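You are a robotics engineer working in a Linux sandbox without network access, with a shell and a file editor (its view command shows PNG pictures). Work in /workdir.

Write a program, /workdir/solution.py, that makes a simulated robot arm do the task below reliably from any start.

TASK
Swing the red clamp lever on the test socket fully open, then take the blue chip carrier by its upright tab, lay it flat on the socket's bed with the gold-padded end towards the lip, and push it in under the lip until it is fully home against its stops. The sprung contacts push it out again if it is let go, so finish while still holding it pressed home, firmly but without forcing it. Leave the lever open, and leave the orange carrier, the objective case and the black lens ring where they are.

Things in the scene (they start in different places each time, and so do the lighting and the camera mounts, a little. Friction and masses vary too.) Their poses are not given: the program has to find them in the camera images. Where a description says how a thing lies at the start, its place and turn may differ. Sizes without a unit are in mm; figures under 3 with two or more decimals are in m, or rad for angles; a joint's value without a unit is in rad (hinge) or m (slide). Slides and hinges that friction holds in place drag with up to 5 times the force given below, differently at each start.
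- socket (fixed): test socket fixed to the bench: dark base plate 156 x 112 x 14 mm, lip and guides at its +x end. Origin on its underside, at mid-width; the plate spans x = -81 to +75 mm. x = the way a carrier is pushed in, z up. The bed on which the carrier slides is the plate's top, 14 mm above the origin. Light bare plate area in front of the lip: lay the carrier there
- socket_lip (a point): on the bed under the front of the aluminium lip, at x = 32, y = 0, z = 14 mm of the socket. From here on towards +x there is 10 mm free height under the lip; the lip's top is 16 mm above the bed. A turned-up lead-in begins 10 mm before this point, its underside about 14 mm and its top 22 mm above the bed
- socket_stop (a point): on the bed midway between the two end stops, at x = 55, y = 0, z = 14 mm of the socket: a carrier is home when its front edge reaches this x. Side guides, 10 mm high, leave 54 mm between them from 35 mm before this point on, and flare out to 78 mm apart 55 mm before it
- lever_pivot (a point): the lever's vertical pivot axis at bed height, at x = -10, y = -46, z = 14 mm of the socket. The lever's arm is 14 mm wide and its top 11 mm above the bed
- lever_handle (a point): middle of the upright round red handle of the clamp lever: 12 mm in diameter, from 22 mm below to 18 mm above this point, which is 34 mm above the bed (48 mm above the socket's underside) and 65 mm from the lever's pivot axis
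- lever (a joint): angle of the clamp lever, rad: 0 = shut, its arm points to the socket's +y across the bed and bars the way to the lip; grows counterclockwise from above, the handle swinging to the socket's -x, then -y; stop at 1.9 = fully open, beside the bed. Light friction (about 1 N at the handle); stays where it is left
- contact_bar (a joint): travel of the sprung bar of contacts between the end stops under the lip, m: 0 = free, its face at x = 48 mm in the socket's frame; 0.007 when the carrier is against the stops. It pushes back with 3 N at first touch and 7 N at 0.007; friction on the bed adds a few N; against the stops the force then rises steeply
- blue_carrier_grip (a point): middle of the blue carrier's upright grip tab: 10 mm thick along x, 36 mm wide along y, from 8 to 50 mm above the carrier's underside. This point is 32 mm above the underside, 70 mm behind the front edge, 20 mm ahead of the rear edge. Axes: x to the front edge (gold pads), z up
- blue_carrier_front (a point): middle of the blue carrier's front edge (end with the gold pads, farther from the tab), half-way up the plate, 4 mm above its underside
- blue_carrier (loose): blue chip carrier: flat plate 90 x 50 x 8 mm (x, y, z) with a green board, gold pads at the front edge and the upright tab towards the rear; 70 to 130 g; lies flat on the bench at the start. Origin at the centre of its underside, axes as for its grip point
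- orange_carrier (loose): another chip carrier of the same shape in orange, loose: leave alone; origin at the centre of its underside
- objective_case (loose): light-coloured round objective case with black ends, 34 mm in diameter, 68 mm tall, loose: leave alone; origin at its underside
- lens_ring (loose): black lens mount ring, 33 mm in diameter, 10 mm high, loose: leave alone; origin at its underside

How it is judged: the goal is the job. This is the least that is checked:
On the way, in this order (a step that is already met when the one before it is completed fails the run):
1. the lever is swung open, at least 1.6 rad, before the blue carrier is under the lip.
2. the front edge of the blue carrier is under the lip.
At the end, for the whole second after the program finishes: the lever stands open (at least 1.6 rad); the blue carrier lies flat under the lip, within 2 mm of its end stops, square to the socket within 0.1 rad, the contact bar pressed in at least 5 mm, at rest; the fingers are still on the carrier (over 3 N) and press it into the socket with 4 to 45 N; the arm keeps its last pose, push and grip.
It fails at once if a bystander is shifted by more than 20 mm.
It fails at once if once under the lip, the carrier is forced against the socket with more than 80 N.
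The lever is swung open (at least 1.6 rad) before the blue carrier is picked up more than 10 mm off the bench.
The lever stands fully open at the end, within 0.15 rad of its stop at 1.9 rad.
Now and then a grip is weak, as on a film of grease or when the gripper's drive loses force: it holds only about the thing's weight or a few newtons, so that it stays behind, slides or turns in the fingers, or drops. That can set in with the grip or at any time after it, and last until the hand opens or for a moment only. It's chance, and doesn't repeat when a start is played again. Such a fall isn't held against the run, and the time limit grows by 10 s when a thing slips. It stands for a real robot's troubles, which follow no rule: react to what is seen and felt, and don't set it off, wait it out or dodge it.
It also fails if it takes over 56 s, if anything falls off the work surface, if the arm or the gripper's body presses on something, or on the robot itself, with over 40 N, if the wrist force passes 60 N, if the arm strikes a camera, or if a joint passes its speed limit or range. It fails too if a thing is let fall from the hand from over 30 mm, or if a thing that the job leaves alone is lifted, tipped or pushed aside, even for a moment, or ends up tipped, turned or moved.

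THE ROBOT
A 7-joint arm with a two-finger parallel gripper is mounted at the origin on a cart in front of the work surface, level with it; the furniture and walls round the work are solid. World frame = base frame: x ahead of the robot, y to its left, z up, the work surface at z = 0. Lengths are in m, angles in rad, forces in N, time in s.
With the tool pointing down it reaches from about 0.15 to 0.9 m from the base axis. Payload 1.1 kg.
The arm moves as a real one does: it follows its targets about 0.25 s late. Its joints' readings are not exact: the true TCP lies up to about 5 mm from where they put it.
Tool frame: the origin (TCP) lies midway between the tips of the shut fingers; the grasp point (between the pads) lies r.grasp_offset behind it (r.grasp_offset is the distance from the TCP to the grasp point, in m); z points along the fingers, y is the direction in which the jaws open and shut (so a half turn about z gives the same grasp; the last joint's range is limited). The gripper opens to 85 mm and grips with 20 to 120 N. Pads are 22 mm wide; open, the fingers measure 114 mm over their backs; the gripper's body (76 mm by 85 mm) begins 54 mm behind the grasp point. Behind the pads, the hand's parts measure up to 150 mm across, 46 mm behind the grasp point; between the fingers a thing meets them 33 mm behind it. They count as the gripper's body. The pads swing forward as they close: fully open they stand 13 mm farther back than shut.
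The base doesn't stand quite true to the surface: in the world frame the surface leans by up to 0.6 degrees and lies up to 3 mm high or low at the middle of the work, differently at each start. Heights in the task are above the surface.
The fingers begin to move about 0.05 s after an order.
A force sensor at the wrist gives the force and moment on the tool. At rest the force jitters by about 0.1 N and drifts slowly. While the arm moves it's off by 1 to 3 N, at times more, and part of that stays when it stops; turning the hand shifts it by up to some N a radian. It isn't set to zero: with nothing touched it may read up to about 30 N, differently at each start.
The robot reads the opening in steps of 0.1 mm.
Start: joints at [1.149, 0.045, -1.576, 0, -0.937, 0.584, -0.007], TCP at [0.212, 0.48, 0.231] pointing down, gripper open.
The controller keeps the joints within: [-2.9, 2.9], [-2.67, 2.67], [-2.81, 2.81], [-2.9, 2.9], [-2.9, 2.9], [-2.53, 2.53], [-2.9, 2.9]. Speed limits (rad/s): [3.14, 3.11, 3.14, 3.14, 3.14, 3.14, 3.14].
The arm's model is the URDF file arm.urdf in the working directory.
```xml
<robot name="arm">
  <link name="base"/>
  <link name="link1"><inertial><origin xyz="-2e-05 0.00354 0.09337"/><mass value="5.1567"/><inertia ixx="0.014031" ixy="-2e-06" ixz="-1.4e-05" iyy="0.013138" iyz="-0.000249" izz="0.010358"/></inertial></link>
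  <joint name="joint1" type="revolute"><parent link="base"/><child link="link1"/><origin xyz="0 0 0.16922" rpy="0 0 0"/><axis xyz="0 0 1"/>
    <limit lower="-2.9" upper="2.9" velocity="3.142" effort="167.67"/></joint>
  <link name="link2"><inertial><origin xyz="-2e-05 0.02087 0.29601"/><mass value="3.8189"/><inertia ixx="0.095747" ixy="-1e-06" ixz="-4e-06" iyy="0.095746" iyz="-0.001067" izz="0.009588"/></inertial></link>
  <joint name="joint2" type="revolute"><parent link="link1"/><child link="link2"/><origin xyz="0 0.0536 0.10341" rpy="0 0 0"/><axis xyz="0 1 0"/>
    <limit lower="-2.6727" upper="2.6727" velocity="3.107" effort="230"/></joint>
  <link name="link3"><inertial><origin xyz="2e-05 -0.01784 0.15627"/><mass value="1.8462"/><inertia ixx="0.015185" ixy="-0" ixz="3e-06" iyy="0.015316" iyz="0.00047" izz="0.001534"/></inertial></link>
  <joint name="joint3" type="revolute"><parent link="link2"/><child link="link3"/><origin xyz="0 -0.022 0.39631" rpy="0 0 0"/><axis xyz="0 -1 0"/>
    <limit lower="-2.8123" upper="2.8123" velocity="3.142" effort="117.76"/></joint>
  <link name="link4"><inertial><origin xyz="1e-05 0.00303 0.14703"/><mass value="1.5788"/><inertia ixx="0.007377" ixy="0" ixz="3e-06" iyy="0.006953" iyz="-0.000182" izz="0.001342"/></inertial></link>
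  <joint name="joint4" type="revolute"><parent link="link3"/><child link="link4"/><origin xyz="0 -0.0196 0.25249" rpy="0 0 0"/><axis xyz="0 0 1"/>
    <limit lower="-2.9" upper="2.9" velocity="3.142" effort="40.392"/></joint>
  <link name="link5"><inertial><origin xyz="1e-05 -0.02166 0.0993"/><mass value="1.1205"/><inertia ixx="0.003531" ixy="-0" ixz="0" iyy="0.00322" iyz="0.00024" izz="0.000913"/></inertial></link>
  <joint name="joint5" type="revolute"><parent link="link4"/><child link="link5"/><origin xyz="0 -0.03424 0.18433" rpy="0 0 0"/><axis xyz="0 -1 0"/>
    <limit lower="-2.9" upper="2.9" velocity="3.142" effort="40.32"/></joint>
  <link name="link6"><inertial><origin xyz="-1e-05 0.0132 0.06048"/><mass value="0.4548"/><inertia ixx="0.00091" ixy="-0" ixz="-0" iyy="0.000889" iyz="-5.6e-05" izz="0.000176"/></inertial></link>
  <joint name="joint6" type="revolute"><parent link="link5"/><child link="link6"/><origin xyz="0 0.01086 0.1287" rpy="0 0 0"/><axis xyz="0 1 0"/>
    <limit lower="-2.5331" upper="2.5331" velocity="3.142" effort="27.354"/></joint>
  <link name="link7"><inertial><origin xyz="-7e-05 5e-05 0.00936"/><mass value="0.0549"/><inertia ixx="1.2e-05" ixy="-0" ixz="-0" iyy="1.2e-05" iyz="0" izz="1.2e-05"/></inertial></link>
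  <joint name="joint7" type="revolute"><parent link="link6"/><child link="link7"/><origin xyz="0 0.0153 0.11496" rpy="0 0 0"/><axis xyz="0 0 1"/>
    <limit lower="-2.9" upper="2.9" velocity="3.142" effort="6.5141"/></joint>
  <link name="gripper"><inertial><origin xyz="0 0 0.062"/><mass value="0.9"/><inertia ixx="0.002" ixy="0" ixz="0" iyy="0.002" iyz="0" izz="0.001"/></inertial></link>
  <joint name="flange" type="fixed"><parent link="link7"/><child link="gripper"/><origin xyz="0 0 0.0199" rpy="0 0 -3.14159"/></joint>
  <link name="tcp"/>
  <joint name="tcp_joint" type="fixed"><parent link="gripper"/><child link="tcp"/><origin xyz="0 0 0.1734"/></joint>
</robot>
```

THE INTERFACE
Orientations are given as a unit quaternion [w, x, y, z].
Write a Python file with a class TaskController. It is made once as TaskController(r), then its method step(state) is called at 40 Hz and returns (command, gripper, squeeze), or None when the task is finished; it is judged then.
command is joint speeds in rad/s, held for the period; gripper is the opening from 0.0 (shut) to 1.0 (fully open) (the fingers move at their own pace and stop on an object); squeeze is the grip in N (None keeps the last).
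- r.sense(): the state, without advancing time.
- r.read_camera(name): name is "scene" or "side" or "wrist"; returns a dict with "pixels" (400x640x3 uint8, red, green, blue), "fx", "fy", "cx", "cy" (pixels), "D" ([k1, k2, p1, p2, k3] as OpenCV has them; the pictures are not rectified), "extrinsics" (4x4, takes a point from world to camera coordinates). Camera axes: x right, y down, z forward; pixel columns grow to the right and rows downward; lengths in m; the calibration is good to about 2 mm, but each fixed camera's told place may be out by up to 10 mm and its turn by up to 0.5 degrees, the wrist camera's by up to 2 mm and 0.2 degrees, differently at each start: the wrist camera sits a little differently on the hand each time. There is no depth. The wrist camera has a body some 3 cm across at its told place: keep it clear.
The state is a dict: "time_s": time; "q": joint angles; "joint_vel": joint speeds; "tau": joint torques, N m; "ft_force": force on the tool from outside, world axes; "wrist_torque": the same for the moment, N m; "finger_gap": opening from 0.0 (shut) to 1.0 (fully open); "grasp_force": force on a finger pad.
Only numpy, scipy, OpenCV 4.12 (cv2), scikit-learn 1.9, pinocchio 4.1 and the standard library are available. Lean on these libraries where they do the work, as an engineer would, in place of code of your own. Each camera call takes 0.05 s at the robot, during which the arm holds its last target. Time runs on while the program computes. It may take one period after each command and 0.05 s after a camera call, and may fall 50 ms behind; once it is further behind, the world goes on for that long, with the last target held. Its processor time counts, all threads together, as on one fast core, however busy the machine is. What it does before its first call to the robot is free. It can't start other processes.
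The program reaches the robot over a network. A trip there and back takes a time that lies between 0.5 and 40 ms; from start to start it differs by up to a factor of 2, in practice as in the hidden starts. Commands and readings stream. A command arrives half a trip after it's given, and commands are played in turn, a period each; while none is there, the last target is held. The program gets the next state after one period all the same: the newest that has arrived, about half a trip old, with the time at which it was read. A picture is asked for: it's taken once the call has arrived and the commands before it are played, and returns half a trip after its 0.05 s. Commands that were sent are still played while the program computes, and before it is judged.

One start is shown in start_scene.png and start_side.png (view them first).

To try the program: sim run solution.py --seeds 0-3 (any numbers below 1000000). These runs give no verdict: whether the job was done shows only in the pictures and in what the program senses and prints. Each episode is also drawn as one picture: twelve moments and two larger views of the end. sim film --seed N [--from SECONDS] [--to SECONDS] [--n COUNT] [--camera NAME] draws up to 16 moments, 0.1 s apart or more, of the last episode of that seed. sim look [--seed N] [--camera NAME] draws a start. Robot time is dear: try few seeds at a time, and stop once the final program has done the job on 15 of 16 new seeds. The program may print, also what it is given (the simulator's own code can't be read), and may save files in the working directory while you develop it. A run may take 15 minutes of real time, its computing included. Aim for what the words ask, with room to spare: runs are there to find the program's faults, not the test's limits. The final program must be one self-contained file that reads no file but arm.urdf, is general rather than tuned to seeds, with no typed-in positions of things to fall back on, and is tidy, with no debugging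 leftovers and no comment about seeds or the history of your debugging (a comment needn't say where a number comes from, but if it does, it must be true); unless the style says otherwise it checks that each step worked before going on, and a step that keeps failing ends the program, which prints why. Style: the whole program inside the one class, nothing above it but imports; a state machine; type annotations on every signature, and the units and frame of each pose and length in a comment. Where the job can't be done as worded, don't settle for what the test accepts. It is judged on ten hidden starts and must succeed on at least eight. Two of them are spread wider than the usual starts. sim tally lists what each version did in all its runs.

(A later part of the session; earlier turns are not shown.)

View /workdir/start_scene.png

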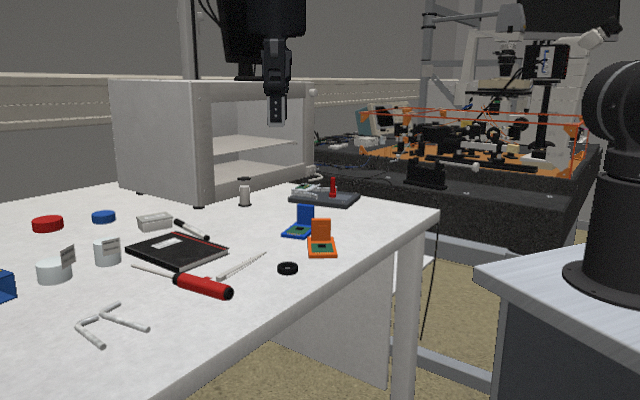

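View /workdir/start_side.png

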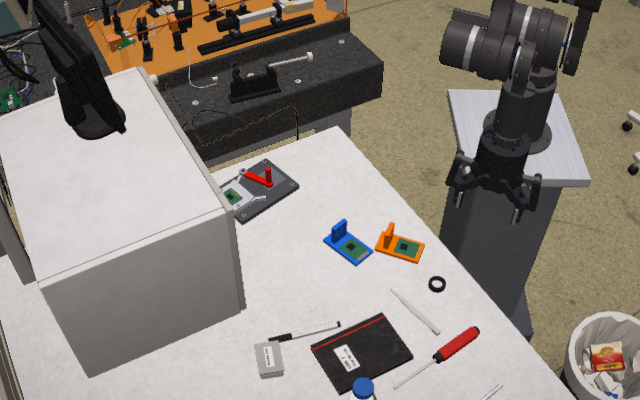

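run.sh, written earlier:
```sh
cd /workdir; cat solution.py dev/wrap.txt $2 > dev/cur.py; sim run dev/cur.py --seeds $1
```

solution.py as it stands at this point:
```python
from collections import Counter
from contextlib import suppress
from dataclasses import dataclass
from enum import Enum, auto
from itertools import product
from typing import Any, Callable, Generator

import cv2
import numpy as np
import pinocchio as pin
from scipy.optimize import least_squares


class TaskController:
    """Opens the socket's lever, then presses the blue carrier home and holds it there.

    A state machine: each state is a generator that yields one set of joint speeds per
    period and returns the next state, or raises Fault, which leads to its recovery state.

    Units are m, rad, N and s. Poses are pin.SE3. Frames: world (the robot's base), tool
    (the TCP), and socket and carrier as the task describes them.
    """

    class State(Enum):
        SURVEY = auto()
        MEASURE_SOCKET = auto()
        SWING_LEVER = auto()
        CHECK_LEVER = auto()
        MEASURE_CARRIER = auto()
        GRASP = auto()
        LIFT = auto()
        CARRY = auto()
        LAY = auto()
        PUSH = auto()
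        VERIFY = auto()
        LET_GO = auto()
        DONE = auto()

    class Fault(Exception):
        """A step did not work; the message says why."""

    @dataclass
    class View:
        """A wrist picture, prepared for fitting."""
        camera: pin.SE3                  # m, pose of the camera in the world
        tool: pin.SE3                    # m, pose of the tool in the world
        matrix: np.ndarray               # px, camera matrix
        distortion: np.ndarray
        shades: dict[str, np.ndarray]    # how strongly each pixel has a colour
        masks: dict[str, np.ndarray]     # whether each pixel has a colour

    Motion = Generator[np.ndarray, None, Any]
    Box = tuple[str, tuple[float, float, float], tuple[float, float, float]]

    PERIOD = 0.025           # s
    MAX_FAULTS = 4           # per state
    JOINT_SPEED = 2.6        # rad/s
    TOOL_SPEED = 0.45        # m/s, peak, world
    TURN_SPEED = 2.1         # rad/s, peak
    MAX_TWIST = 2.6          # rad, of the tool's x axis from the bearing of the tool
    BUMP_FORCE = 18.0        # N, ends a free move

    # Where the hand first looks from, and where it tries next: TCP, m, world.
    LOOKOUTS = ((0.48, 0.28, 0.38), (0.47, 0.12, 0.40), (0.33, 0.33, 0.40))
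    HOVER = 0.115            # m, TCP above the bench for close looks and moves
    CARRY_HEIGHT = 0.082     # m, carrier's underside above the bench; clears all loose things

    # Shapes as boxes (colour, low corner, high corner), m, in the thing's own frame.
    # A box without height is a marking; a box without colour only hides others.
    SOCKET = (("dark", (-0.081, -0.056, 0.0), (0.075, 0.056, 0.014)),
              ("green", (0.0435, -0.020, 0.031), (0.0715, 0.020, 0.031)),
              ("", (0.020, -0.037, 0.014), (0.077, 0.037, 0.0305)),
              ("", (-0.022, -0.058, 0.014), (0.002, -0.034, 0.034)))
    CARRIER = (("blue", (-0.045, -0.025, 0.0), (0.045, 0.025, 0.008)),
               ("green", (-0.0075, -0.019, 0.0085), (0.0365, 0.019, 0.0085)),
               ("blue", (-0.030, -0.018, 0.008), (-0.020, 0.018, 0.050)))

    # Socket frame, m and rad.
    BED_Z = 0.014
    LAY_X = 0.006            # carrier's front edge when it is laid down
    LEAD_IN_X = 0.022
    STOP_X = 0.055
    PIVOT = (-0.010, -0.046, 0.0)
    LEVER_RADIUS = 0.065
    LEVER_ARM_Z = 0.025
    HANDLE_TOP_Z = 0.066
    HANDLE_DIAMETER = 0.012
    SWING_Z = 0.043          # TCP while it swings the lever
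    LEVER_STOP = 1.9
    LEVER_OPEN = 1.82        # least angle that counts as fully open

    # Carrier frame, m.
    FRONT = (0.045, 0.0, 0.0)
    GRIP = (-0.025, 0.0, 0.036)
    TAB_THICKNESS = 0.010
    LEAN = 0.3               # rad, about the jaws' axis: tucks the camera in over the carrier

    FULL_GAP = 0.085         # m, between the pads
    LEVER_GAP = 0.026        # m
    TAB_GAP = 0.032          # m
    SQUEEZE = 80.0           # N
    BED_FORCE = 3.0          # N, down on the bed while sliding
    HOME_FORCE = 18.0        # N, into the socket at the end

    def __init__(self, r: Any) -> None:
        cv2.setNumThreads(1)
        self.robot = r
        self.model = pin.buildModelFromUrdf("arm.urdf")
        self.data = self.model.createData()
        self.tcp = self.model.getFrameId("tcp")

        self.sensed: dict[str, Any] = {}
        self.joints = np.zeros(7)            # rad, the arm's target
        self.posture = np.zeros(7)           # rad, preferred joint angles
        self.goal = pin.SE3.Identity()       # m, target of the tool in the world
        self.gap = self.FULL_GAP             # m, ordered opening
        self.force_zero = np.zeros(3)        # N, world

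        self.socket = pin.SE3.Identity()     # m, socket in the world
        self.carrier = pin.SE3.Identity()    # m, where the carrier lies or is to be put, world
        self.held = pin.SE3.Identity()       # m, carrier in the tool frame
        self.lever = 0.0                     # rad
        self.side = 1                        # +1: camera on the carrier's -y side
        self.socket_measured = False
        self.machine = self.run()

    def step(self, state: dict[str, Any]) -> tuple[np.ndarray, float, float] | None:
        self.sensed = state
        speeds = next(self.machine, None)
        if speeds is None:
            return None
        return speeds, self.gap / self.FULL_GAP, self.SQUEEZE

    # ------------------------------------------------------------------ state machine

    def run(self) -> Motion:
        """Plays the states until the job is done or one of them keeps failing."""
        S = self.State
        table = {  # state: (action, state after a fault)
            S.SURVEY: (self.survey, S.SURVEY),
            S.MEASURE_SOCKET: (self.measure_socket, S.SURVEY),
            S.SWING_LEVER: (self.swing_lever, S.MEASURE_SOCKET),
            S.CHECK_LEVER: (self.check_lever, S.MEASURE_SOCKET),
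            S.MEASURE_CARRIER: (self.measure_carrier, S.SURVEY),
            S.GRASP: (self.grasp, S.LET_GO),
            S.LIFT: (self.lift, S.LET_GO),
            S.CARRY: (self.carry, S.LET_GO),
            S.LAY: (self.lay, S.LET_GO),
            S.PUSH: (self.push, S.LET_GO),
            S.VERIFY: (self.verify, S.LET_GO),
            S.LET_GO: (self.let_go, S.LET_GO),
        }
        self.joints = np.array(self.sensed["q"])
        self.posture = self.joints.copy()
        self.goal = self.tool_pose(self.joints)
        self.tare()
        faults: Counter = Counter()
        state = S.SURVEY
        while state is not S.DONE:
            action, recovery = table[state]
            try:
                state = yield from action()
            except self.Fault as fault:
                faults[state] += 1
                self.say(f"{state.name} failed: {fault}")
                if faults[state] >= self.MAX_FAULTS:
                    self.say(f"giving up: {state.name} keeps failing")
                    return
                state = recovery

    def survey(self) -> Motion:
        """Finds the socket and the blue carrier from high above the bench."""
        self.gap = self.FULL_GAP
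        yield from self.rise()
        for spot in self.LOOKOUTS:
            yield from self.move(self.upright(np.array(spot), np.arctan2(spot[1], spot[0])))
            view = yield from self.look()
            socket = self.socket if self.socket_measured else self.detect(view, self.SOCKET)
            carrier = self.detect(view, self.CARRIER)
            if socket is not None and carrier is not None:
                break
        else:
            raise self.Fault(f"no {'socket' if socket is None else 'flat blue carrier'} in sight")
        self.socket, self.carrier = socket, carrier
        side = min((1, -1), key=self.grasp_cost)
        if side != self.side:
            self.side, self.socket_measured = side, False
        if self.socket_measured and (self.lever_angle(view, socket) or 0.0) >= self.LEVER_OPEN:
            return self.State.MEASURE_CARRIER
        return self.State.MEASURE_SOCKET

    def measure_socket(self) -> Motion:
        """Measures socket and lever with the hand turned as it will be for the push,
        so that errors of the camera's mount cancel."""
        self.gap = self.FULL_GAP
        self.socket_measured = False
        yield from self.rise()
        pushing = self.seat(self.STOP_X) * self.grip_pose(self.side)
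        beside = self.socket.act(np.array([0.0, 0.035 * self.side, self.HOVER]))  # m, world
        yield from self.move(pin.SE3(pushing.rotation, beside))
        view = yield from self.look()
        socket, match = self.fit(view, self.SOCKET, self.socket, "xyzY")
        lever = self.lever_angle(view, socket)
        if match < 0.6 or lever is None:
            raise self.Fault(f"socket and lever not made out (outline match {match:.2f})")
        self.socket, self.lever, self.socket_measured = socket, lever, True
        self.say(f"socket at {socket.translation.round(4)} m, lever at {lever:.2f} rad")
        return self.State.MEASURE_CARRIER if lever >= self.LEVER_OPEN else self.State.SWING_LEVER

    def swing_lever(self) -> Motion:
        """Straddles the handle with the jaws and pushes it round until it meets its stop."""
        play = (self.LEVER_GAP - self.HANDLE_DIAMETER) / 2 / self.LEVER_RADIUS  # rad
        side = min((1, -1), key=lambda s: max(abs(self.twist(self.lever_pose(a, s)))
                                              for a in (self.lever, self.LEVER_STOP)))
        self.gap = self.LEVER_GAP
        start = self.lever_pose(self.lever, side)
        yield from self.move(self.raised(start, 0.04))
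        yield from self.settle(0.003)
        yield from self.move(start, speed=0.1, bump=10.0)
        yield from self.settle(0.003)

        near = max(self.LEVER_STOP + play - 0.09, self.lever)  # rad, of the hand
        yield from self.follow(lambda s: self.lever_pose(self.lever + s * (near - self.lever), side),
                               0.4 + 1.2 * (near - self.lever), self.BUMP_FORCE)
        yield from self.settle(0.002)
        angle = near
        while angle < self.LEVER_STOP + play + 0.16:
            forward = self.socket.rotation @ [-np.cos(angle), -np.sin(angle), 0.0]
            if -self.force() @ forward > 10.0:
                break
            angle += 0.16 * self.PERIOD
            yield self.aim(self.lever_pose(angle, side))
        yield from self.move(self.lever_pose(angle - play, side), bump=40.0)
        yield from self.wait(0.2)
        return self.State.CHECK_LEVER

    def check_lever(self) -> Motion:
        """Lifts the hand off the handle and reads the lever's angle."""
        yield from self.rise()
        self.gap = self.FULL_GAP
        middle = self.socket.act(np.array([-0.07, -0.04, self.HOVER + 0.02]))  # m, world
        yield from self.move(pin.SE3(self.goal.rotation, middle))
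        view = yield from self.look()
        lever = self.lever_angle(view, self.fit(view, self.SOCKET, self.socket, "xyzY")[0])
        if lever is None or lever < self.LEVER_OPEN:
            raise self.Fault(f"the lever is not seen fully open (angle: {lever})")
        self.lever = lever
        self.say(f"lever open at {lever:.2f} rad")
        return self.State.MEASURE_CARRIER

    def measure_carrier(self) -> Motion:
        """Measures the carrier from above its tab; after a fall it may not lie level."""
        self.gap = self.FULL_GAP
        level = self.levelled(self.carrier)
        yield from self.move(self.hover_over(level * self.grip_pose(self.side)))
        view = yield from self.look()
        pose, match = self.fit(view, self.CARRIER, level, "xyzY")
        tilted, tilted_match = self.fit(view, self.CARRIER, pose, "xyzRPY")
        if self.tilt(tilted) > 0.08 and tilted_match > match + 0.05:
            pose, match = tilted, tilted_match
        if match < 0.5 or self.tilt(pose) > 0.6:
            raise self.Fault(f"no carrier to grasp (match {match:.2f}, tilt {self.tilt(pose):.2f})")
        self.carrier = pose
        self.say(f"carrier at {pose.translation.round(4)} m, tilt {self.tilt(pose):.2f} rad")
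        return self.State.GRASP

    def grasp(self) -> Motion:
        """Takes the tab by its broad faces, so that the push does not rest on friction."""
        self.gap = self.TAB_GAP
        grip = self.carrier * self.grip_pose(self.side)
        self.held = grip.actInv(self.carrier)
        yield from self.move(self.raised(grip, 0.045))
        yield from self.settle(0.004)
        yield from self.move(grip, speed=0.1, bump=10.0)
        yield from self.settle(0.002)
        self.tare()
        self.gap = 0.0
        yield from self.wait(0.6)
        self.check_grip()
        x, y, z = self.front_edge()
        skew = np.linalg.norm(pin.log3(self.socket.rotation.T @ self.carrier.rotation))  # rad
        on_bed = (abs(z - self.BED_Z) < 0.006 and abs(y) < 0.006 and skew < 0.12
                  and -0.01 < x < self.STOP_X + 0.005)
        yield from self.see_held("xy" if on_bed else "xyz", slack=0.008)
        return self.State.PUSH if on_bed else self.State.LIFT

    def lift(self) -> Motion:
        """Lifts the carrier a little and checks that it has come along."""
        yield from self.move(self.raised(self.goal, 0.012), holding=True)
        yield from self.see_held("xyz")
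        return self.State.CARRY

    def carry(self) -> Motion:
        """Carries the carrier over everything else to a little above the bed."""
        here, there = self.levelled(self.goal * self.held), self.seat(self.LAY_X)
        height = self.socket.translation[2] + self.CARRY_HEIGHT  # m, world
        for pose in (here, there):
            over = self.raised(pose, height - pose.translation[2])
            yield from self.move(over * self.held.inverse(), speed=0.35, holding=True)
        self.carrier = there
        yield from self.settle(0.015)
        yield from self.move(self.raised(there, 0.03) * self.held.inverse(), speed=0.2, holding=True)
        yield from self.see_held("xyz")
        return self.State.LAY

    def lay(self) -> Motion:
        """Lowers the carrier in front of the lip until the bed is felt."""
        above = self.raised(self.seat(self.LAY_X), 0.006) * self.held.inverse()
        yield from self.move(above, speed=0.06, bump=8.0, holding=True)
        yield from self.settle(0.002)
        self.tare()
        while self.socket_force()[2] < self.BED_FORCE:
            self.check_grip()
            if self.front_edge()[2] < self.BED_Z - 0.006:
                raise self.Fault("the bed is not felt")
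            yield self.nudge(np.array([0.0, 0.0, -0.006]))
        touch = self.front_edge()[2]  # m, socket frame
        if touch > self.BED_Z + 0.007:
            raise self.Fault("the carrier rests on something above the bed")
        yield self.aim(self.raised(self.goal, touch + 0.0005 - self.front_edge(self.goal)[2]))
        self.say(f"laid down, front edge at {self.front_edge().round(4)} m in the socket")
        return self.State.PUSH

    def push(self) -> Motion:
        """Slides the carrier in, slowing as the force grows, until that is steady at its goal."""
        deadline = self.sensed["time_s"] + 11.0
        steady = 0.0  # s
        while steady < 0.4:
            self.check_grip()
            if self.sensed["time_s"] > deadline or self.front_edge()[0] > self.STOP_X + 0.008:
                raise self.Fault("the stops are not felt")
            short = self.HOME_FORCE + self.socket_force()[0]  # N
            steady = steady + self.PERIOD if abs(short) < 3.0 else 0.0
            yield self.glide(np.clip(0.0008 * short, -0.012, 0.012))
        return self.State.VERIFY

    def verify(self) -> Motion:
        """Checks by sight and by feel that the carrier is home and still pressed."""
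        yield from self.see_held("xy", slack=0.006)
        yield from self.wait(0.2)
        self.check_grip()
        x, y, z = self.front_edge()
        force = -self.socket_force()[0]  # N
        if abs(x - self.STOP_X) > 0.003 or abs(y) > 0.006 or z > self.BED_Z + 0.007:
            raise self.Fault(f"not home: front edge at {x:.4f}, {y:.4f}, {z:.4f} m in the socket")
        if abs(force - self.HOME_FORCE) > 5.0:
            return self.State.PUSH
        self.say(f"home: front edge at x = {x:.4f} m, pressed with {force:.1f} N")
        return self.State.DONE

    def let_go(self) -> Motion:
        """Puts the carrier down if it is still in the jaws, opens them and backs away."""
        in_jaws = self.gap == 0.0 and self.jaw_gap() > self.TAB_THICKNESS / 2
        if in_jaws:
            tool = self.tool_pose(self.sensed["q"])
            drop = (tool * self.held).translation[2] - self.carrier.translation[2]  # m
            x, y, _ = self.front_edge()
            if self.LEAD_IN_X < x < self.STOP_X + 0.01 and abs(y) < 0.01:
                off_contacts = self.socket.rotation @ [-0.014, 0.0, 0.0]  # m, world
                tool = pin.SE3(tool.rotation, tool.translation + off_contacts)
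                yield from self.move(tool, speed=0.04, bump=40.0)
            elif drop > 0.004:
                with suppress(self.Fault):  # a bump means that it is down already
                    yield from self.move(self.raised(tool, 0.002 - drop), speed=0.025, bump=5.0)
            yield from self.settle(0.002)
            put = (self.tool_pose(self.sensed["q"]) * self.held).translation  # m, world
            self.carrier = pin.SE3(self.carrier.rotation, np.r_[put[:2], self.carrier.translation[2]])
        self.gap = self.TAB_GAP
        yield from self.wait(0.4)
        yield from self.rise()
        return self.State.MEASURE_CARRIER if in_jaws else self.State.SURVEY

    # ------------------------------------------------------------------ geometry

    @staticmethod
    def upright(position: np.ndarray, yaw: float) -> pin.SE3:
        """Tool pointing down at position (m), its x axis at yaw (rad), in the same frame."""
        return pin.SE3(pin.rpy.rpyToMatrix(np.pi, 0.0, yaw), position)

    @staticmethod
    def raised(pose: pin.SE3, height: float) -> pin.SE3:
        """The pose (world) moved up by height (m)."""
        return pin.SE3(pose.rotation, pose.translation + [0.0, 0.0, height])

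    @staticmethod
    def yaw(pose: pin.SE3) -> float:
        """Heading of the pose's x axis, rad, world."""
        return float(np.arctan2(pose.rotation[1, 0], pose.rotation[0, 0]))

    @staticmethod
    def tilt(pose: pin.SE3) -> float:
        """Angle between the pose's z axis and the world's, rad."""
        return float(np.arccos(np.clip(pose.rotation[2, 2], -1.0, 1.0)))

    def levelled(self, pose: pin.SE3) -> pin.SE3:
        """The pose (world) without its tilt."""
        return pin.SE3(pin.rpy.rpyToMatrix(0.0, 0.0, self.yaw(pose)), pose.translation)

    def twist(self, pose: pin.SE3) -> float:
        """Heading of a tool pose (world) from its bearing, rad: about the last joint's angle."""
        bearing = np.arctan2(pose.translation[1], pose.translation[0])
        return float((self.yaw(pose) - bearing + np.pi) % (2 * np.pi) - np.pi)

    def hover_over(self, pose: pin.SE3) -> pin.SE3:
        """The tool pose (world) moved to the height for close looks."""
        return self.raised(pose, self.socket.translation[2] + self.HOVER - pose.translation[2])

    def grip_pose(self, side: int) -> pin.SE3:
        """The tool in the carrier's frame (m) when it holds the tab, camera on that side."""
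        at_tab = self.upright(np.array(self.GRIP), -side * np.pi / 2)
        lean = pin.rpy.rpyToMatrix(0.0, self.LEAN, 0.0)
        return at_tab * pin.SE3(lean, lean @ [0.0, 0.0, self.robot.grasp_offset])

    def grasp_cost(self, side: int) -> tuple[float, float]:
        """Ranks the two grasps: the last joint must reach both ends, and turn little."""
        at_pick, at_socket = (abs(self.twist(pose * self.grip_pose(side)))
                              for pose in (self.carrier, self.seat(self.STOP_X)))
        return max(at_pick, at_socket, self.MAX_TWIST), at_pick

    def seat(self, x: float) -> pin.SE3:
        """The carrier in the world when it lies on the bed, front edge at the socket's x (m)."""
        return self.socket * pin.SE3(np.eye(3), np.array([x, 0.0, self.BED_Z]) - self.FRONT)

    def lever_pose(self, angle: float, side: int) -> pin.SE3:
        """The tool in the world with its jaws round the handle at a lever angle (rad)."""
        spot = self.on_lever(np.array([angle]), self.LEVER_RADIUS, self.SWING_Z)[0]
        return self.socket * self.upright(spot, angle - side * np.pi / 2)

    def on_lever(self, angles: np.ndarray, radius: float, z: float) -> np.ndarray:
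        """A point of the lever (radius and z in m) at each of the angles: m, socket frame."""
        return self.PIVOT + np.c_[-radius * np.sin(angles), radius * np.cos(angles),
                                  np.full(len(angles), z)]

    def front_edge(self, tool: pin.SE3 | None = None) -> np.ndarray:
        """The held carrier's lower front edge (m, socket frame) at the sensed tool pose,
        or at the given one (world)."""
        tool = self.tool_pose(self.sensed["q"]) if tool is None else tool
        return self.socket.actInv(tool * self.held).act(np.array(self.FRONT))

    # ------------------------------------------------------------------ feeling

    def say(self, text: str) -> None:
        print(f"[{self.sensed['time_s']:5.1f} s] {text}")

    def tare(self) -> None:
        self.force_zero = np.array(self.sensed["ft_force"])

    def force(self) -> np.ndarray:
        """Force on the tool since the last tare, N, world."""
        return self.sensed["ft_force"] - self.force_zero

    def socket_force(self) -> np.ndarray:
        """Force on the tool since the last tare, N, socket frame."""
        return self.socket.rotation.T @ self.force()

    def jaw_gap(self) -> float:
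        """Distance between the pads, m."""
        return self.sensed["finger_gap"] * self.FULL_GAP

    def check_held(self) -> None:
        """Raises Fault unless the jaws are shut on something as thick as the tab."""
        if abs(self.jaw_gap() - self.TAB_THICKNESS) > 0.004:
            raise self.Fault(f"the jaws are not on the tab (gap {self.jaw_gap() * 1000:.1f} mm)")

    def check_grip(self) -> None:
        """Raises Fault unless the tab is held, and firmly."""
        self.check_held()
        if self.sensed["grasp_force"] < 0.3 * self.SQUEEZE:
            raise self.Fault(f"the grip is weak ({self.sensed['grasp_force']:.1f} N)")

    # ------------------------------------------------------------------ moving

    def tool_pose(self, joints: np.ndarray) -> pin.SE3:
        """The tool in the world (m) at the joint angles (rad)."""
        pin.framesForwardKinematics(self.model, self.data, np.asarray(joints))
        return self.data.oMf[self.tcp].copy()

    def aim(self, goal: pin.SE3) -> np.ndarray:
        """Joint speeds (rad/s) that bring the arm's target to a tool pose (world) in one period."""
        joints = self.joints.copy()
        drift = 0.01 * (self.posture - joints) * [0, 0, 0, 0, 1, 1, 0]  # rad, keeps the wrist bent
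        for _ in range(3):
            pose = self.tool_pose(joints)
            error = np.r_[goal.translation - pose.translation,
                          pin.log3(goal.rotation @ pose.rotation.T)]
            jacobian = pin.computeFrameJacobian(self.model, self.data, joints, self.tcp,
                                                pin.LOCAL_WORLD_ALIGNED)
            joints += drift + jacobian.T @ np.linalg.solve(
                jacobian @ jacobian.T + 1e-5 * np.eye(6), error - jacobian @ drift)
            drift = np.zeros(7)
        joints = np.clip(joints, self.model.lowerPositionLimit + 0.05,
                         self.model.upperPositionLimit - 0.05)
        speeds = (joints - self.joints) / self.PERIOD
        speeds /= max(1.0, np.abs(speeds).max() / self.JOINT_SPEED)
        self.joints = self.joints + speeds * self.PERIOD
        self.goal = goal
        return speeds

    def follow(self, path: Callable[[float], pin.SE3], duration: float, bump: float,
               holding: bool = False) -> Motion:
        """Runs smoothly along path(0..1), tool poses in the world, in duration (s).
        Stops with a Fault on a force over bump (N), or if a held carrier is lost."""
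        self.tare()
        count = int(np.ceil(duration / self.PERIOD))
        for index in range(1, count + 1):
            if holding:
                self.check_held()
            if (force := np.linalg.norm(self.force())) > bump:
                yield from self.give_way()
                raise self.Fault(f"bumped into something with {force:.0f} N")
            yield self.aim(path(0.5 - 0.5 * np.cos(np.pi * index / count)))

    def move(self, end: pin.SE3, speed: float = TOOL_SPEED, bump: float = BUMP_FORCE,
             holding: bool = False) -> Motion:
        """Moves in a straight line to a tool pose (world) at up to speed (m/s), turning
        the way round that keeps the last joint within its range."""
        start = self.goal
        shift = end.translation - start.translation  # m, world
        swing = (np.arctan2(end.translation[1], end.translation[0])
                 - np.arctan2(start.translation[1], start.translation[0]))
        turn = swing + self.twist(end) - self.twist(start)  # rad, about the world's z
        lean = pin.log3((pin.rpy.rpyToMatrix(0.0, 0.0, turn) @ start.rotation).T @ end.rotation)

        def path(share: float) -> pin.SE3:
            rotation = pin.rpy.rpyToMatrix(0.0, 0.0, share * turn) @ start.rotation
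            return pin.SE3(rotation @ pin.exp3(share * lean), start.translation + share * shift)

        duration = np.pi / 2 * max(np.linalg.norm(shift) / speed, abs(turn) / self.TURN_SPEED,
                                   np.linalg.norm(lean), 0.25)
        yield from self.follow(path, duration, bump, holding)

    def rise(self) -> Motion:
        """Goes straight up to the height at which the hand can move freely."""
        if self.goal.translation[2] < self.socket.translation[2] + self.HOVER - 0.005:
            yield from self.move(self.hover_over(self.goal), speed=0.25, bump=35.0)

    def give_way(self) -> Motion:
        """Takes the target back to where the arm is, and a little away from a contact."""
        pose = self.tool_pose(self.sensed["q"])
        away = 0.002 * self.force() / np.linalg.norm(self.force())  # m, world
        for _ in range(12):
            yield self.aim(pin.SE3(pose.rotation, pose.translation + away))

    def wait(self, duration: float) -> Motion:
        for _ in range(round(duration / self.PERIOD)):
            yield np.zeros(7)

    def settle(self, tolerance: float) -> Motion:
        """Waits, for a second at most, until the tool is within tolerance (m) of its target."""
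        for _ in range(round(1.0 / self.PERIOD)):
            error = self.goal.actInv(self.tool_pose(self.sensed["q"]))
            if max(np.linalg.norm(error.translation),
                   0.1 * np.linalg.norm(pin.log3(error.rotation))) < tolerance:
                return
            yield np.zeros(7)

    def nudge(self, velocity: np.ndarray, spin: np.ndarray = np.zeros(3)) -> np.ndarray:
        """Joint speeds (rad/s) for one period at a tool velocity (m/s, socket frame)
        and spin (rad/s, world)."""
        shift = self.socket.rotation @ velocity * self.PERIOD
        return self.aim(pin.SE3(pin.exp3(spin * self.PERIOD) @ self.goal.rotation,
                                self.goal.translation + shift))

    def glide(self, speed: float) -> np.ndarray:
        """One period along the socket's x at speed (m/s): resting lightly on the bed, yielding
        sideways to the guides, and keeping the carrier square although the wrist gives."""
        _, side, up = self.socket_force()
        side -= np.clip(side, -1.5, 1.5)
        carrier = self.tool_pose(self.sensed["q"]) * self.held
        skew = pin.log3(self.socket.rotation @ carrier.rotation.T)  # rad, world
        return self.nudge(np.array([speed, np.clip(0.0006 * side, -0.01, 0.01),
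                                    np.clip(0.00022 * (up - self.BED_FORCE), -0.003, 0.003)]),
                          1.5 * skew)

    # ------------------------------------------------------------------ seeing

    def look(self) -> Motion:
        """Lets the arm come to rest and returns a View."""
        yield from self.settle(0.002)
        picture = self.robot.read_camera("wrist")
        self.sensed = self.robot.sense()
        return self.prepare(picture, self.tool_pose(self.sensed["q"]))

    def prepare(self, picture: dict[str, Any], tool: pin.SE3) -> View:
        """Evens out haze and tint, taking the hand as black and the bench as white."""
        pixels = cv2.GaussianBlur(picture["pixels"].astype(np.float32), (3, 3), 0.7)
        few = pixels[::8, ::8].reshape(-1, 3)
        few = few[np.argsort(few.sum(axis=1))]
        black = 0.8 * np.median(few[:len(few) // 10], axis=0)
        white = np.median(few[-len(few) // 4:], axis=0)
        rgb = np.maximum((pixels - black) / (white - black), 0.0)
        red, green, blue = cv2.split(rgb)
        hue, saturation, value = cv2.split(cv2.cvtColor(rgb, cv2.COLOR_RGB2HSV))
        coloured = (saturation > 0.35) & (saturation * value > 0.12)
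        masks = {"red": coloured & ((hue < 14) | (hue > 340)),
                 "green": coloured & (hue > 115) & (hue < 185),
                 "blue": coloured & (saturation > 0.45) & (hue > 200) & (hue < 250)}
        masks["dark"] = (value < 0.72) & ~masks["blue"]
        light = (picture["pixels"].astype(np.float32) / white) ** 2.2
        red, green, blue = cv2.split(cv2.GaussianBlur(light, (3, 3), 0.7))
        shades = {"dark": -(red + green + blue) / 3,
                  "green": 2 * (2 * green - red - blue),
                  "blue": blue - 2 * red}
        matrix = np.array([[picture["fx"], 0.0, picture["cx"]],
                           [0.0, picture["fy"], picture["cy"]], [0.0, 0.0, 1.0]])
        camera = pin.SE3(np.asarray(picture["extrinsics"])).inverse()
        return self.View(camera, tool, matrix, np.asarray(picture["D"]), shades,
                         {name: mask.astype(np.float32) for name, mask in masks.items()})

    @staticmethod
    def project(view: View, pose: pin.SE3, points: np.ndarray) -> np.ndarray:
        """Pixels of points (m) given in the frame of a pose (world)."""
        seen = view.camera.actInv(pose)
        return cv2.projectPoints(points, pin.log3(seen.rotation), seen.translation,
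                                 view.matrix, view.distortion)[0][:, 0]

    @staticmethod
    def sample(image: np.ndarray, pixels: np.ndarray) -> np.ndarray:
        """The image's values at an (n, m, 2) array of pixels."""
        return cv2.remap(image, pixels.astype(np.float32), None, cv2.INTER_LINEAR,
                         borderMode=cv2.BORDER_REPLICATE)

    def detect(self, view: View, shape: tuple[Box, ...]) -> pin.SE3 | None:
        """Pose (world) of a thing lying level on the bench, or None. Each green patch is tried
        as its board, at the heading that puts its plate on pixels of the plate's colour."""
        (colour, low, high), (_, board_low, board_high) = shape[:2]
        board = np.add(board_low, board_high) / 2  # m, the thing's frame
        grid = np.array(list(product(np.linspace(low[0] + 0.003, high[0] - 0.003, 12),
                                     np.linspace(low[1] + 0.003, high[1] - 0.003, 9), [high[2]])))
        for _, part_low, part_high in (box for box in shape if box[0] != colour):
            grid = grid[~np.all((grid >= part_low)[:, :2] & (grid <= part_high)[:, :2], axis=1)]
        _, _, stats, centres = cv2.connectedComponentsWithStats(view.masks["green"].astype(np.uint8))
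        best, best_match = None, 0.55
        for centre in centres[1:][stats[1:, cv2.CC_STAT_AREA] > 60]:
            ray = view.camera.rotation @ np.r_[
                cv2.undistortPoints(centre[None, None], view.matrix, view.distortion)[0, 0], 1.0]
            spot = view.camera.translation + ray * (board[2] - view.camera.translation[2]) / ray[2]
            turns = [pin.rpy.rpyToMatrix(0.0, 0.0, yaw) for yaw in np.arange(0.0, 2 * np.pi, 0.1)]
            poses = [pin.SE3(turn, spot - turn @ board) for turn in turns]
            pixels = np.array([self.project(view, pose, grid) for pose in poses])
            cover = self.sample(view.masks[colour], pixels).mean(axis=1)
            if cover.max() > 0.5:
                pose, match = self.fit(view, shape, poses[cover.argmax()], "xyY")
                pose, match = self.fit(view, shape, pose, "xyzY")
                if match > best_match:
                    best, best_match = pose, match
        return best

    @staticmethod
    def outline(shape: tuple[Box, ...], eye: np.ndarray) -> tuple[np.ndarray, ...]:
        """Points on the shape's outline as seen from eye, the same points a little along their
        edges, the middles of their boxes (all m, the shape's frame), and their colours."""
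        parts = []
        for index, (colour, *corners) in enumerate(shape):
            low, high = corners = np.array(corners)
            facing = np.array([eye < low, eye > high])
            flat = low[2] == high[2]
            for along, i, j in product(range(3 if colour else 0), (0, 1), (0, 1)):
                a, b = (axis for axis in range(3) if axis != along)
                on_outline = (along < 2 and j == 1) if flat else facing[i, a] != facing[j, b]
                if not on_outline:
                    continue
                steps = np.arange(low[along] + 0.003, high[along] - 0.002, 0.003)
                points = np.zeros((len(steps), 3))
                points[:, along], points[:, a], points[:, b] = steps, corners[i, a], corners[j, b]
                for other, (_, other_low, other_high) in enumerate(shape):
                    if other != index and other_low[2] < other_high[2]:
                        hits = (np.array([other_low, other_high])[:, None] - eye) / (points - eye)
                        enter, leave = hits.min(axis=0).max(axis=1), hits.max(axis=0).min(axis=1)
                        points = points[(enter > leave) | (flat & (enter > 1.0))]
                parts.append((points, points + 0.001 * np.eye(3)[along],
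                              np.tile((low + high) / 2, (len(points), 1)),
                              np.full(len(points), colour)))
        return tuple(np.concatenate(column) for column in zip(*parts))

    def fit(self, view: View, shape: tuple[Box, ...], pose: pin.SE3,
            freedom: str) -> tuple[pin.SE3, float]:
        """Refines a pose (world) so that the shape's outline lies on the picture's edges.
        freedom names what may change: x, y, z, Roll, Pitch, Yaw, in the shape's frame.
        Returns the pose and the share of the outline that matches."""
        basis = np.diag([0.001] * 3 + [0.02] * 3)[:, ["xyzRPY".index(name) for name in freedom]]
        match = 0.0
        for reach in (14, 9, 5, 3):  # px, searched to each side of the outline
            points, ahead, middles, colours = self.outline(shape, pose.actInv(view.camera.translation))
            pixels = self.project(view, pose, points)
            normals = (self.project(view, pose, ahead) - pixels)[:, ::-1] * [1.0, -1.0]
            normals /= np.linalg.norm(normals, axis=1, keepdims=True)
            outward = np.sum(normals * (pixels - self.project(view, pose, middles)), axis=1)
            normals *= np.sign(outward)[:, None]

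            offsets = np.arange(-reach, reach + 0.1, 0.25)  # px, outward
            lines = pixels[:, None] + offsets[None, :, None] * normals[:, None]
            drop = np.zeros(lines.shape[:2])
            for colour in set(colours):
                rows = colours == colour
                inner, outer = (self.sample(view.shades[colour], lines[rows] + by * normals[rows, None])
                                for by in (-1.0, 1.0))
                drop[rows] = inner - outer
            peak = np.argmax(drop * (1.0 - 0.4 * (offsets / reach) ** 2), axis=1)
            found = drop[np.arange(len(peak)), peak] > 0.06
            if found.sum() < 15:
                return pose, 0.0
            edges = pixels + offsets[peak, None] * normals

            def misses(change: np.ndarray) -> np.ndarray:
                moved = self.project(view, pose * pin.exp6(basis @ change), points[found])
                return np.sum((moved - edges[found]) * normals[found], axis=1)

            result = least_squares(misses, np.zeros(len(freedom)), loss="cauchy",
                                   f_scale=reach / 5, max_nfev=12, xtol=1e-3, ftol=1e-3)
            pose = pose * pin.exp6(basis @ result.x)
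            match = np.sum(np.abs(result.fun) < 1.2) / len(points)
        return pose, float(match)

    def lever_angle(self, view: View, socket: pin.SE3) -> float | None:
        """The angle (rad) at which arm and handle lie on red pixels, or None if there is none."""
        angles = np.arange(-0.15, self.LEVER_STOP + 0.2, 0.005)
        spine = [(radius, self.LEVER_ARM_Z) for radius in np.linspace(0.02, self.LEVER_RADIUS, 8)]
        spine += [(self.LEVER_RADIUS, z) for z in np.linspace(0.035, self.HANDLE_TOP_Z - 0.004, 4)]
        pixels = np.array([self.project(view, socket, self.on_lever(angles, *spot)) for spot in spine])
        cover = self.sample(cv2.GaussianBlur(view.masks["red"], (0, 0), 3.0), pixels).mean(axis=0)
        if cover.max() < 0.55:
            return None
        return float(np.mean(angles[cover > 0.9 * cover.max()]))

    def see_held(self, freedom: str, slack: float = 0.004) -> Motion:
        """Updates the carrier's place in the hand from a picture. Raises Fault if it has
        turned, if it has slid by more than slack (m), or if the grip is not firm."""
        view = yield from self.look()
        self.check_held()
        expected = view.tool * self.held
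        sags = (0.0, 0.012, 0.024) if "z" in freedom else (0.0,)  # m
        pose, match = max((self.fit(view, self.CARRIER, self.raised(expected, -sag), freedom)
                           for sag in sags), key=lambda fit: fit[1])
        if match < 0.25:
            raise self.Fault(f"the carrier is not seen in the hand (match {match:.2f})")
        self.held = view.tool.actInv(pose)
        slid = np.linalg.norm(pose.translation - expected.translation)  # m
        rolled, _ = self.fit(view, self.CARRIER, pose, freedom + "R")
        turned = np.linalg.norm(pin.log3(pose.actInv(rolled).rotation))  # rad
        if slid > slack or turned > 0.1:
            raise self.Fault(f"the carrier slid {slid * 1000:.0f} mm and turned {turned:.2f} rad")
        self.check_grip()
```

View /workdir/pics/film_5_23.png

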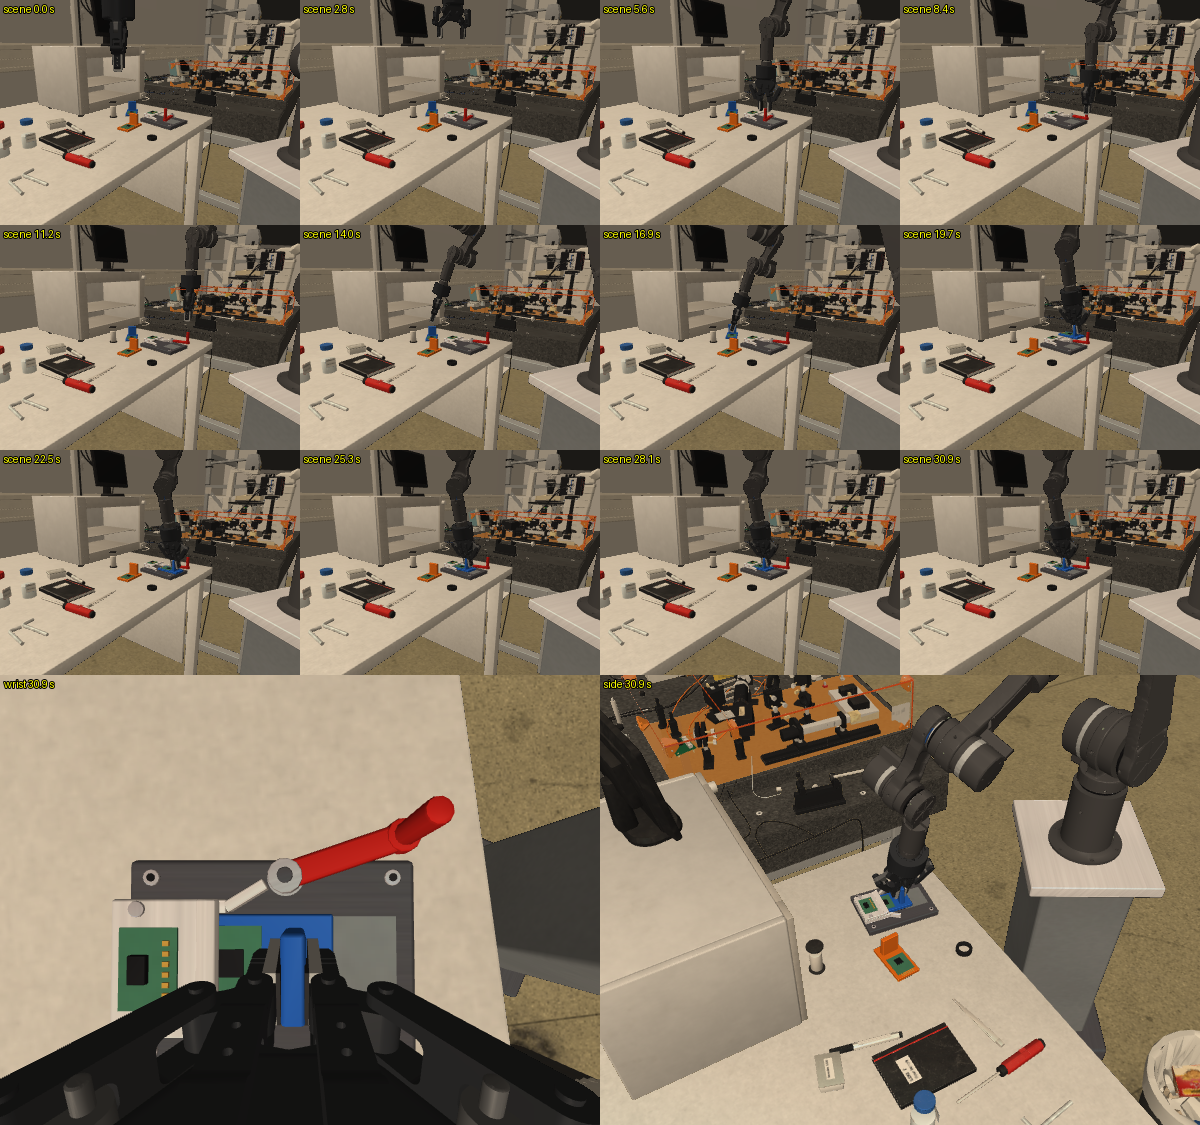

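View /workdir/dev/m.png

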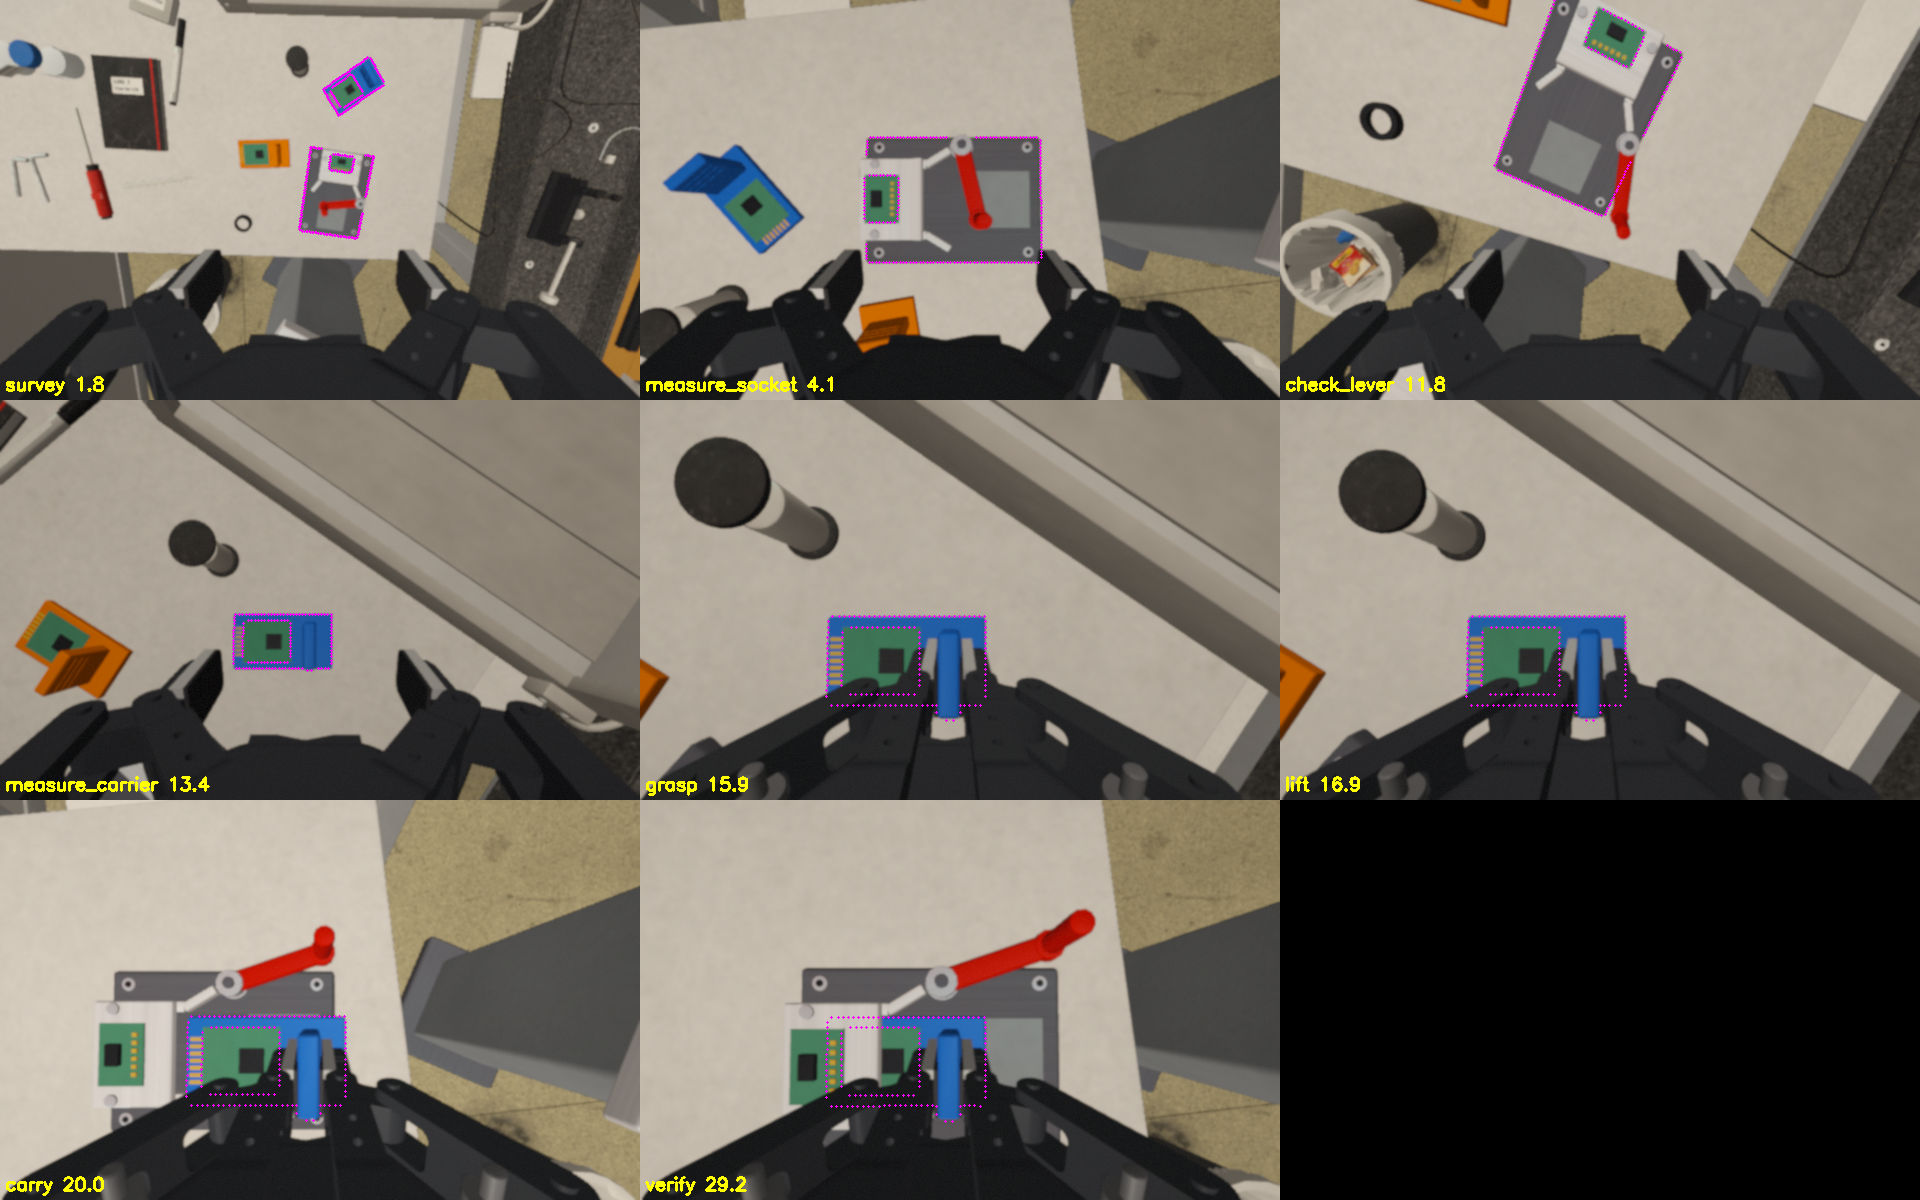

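```bash
cd /workdir; cat > dev/ed.py <<'E'
s=open('/workdir/solution.py').read()
def rep(a,b):
    global s
    assert s.count(a)==1,(s.count(a),a); s=s.replace(a,b)
def between(a,b,new):
    global s
    i=s.index(a); j=s.index(b,i) if b else len(s); s=s[:i]+new+s[j:]
def save(): open('/workdir/solution.py','w').write(s)
E
python3 - <<'E'
import sys; sys.path.insert(0,'dev')
from ed import *
rep('''(-0.020, 0.018, 0.050)))
''','''(-0.020, 0.018, 0.050)))
    CARRIER_UNDER_LIP = CARRIER + (("", (0.008, -0.035, 0.0), (0.050, 0.035, 0.015)),)
''')
rep('''        yield from self.move(self.hover_over(level * self.grip_pose(self.side)))
''','''        beside = pin.SE3(np.eye(3), np.array([0.02, 0.025 * self.side, 0.0]))  # m, carrier frame
        yield from self.move(self.hover_over(level * beside * self.grip_pose(self.side)))
''')
rep("from above its tab;","from close by;")
rep("self.raised(grip, 0.045)","self.raised(grip, 0.055)")
rep("grip, speed=0.1,","grip, speed=0.11,")
rep('self.see_held("xy" if on_bed else "xyz", slack=0.008)','self.see_held(on_bed, slack=0.008)')
rep('''holding=True)
        yield from self.see_held("xyz")
        return self.State.CARRY''','''holding=True)
        yield from self.see_held(on_bed=False)
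        return self.State.CARRY''')
rep('self.see_held("xyz")','self.see_held(on_bed=False)')
rep('self.see_held("xy", slack=0.006)','self.see_held(on_bed=True, slack=0.006)')
rep('''            short = self.HOME_FORCE + self.socket_force()[0]  # N
            steady = steady + self.PERIOD if abs(short) < 3.0 else 0.0
''','''            back, _, up = self.socket_force()
            short = self.HOME_FORCE + back  # N
            steady = steady + self.PERIOD if abs(short) < 3.0 and up < 10.0 else 0.0
''')
rep("+ 11.0","+ 13.0")
rep('''        """Waits, for a second at most, until the tool is within tolerance (m) of its target."""''','''        """Waits, a second at most, until the tool rests or is within tolerance (m) of its goal."""''')
rep('''            if max(np.linalg.norm(error.translation),
                   0.1 * np.linalg.norm(pin.log3(error.rotation))) < tolerance:
''','''            off = max(np.linalg.norm(error.translation), 0.1 * np.linalg.norm(pin.log3(error.rotation)))
            if off < tolerance or np.abs(self.sensed["joint_vel"]).max() < 0.003:
''')
between("    def see_held","        if match < 0.25",'''    def see_held(self, on_bed: bool, slack: float = 0.004) -> Motion:
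        """Updates the carrier's place in the hand from a picture. Raises Fault if it has
        turned, if it has slid by more than slack (m), or if the grip is not firm."""
        view = yield from self.look()
        self.check_held()
        expected = view.tool * self.held
        shape, freedom = (self.CARRIER_UNDER_LIP, "xy") if on_bed else (self.CARRIER, "xyz")
        sags = (0.0,) if on_bed else (0.0, 0.012, 0.024)  # m
        pose, match = max((self.fit(view, shape, self.raised(expected, -sag), freedom)
                           for sag in sags), key=lambda fit: fit[1])
''')
rep('self.fit(view, self.CARRIER, pose, freedom + "R")','self.fit(view, shape, pose, freedom + "R")')
save()
E
bash dev/run.sh 10-15
```

```text
seed 10: ran (30.74 s, 0.97 s of it while the program computed)
  peaks (forces smoothed over 0.04 s; joint_speed as a share of its limit): {'wrist_N': 22.35, 'joint_speed': 0.67}
  printed:
    [  4.0 s] socket at [ 0.5387  0.1501 -0.0041] m, lever at 0.09 rad
    [ 11.7 s] lever open at 1.91 rad
    [ 13.5 s] carrier at [ 0.4942  0.4421 -0.0008] m, tilt 0.00 rad
    [ 22.1 s] laid down, front edge at [ 0.0068 -0.0003  0.0165] m in the socket
    [ 29.4 s] home: front edge at x = 0.0547 m, pressed with 16.5 N
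seed 11: ran (31.0 s, 0.92 s of it while the program computed)
  peaks (forces smoothed over 0.04 s; joint_speed as a share of its limit): {'wrist_N': 20.89, 'joint_speed': 0.79}
  printed:
    [  4.0 s] socket at [ 0.4445  0.173  -0.007 ] m, lever at 0.04 rad
    [ 11.9 s] lever open at 1.90 rad
    [ 13.3 s] carrier at [ 0.426   0.3508 -0.0057] m, tilt 0.00 rad
    [ 22.2 s] laid down, front edge at [0.0069 0.     0.0165] m in the socket
    [ 29.7 s] home: front edge at x = 0.0553 m, pressed with 17.3 N
seed 12: ran (35.2 s, 1.04 s of it while the program computed)
  peaks (forces smoothed over 0.04 s; joint_speed as a share of its limit): {'wrist_N': 23.87, 'joint_speed': 0.78}
  printed:
    [  3.9 s] socket at [0.6128 0.1773 0.0008] m, lever at 0.11 rad
    [ 11.6 s] lever open at 1.90 rad
    [ 13.1 s] carrier at [0.5092 0.3293 0.0012] m, tilt 0.00 rad
    [ 15.6 s] GRASP failed: the grip is weak (5.9 N)
    [ 17.4 s] carrier at [0.5096 0.3294 0.0007] m, tilt 0.00 rad
    [ 26.1 s] laid down, front edge at [ 0.0068 -0.0002  0.0171] m in the socket
    [ 33.9 s] home: front edge at x = 0.0546 m, pressed with 16.2 N
seed 13: ran (30.85 s, 0.88 s of it while the program computed)
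  peaks (forces smoothed over 0.04 s; joint_speed as a share of its limit): {'wrist_N': 22.78, 'joint_speed': 0.66}
  printed:
    [  3.8 s] socket at [ 0.6069  0.1912 -0.0027] m, lever at 0.01 rad
    [ 11.9 s] lever open at 1.90 rad
    [ 13.6 s] carrier at [ 0.4432  0.4165 -0.001 ] m, tilt 0.00 rad
    [ 22.1 s] laid down, front edge at [ 0.0066 -0.0006  0.0162] m in the socket
    [ 29.6 s] home: front edge at x = 0.0549 m, pressed with 16.0 N
seed 14: ran (17.67 s, 0.3 s of it while the program computed)
  peaks (forces smoothed over 0.04 s; joint_speed as a share of its limit): {'wrist_N': 1.43, 'joint_speed': 0.28}
  printed:
    [  4.5 s] SURVEY failed: no socket in sight
    [  8.5 s] SURVEY failed: no socket in sight
    [ 12.4 s] SURVEY failed: no socket in sight
    [ 16.4 s] SURVEY failed: no socket in sight
    [ 16.4 s] giving up: SURVEY keeps failing
seed 15: ran (34.53 s, 0.72 s of it while the program computed)
  peaks (forces smoothed over 0.04 s; joint_speed as a share of its limit): {'wrist_N': 20.95, 'joint_speed': 0.78}
  printed:
    [  5.0 s] socket at [ 0.478   0.2002 -0.0052] m, lever at 0.20 rad
    [ 12.4 s] lever open at 1.91 rad
    [ 13.8 s] carrier at [ 0.4164  0.3491 -0.0034] m, tilt 0.00 rad
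    [ 16.3 s] GRASP failed: the grip is weak (3.6 N)
    [ 18.1 s] carrier at [ 0.4149  0.3503 -0.0039] m, tilt 0.00 rad
    [ 26.4 s] laid down, front edge at [ 0.0068 -0.0001  0.0168] m in the socket
    [ 33.2 s] home: front edge at x = 0.0548 m, pressed with 18.2 N
seed 10 drawn, picture: /workdir/pics/film_11_10.png
seed 11 drawn, picture: /workdir/pics/film_11_11.png
seed 12 drawn, picture: /workdir/pics/film_11_12.png
seed 13 drawn, picture: /workdir/pics/film_11_13.png
seed 14 drawn, picture: /workdir/pics/film_11_14.png
seed 15 drawn, picture: /workdir/pics/film_11_15.png
6 run
```

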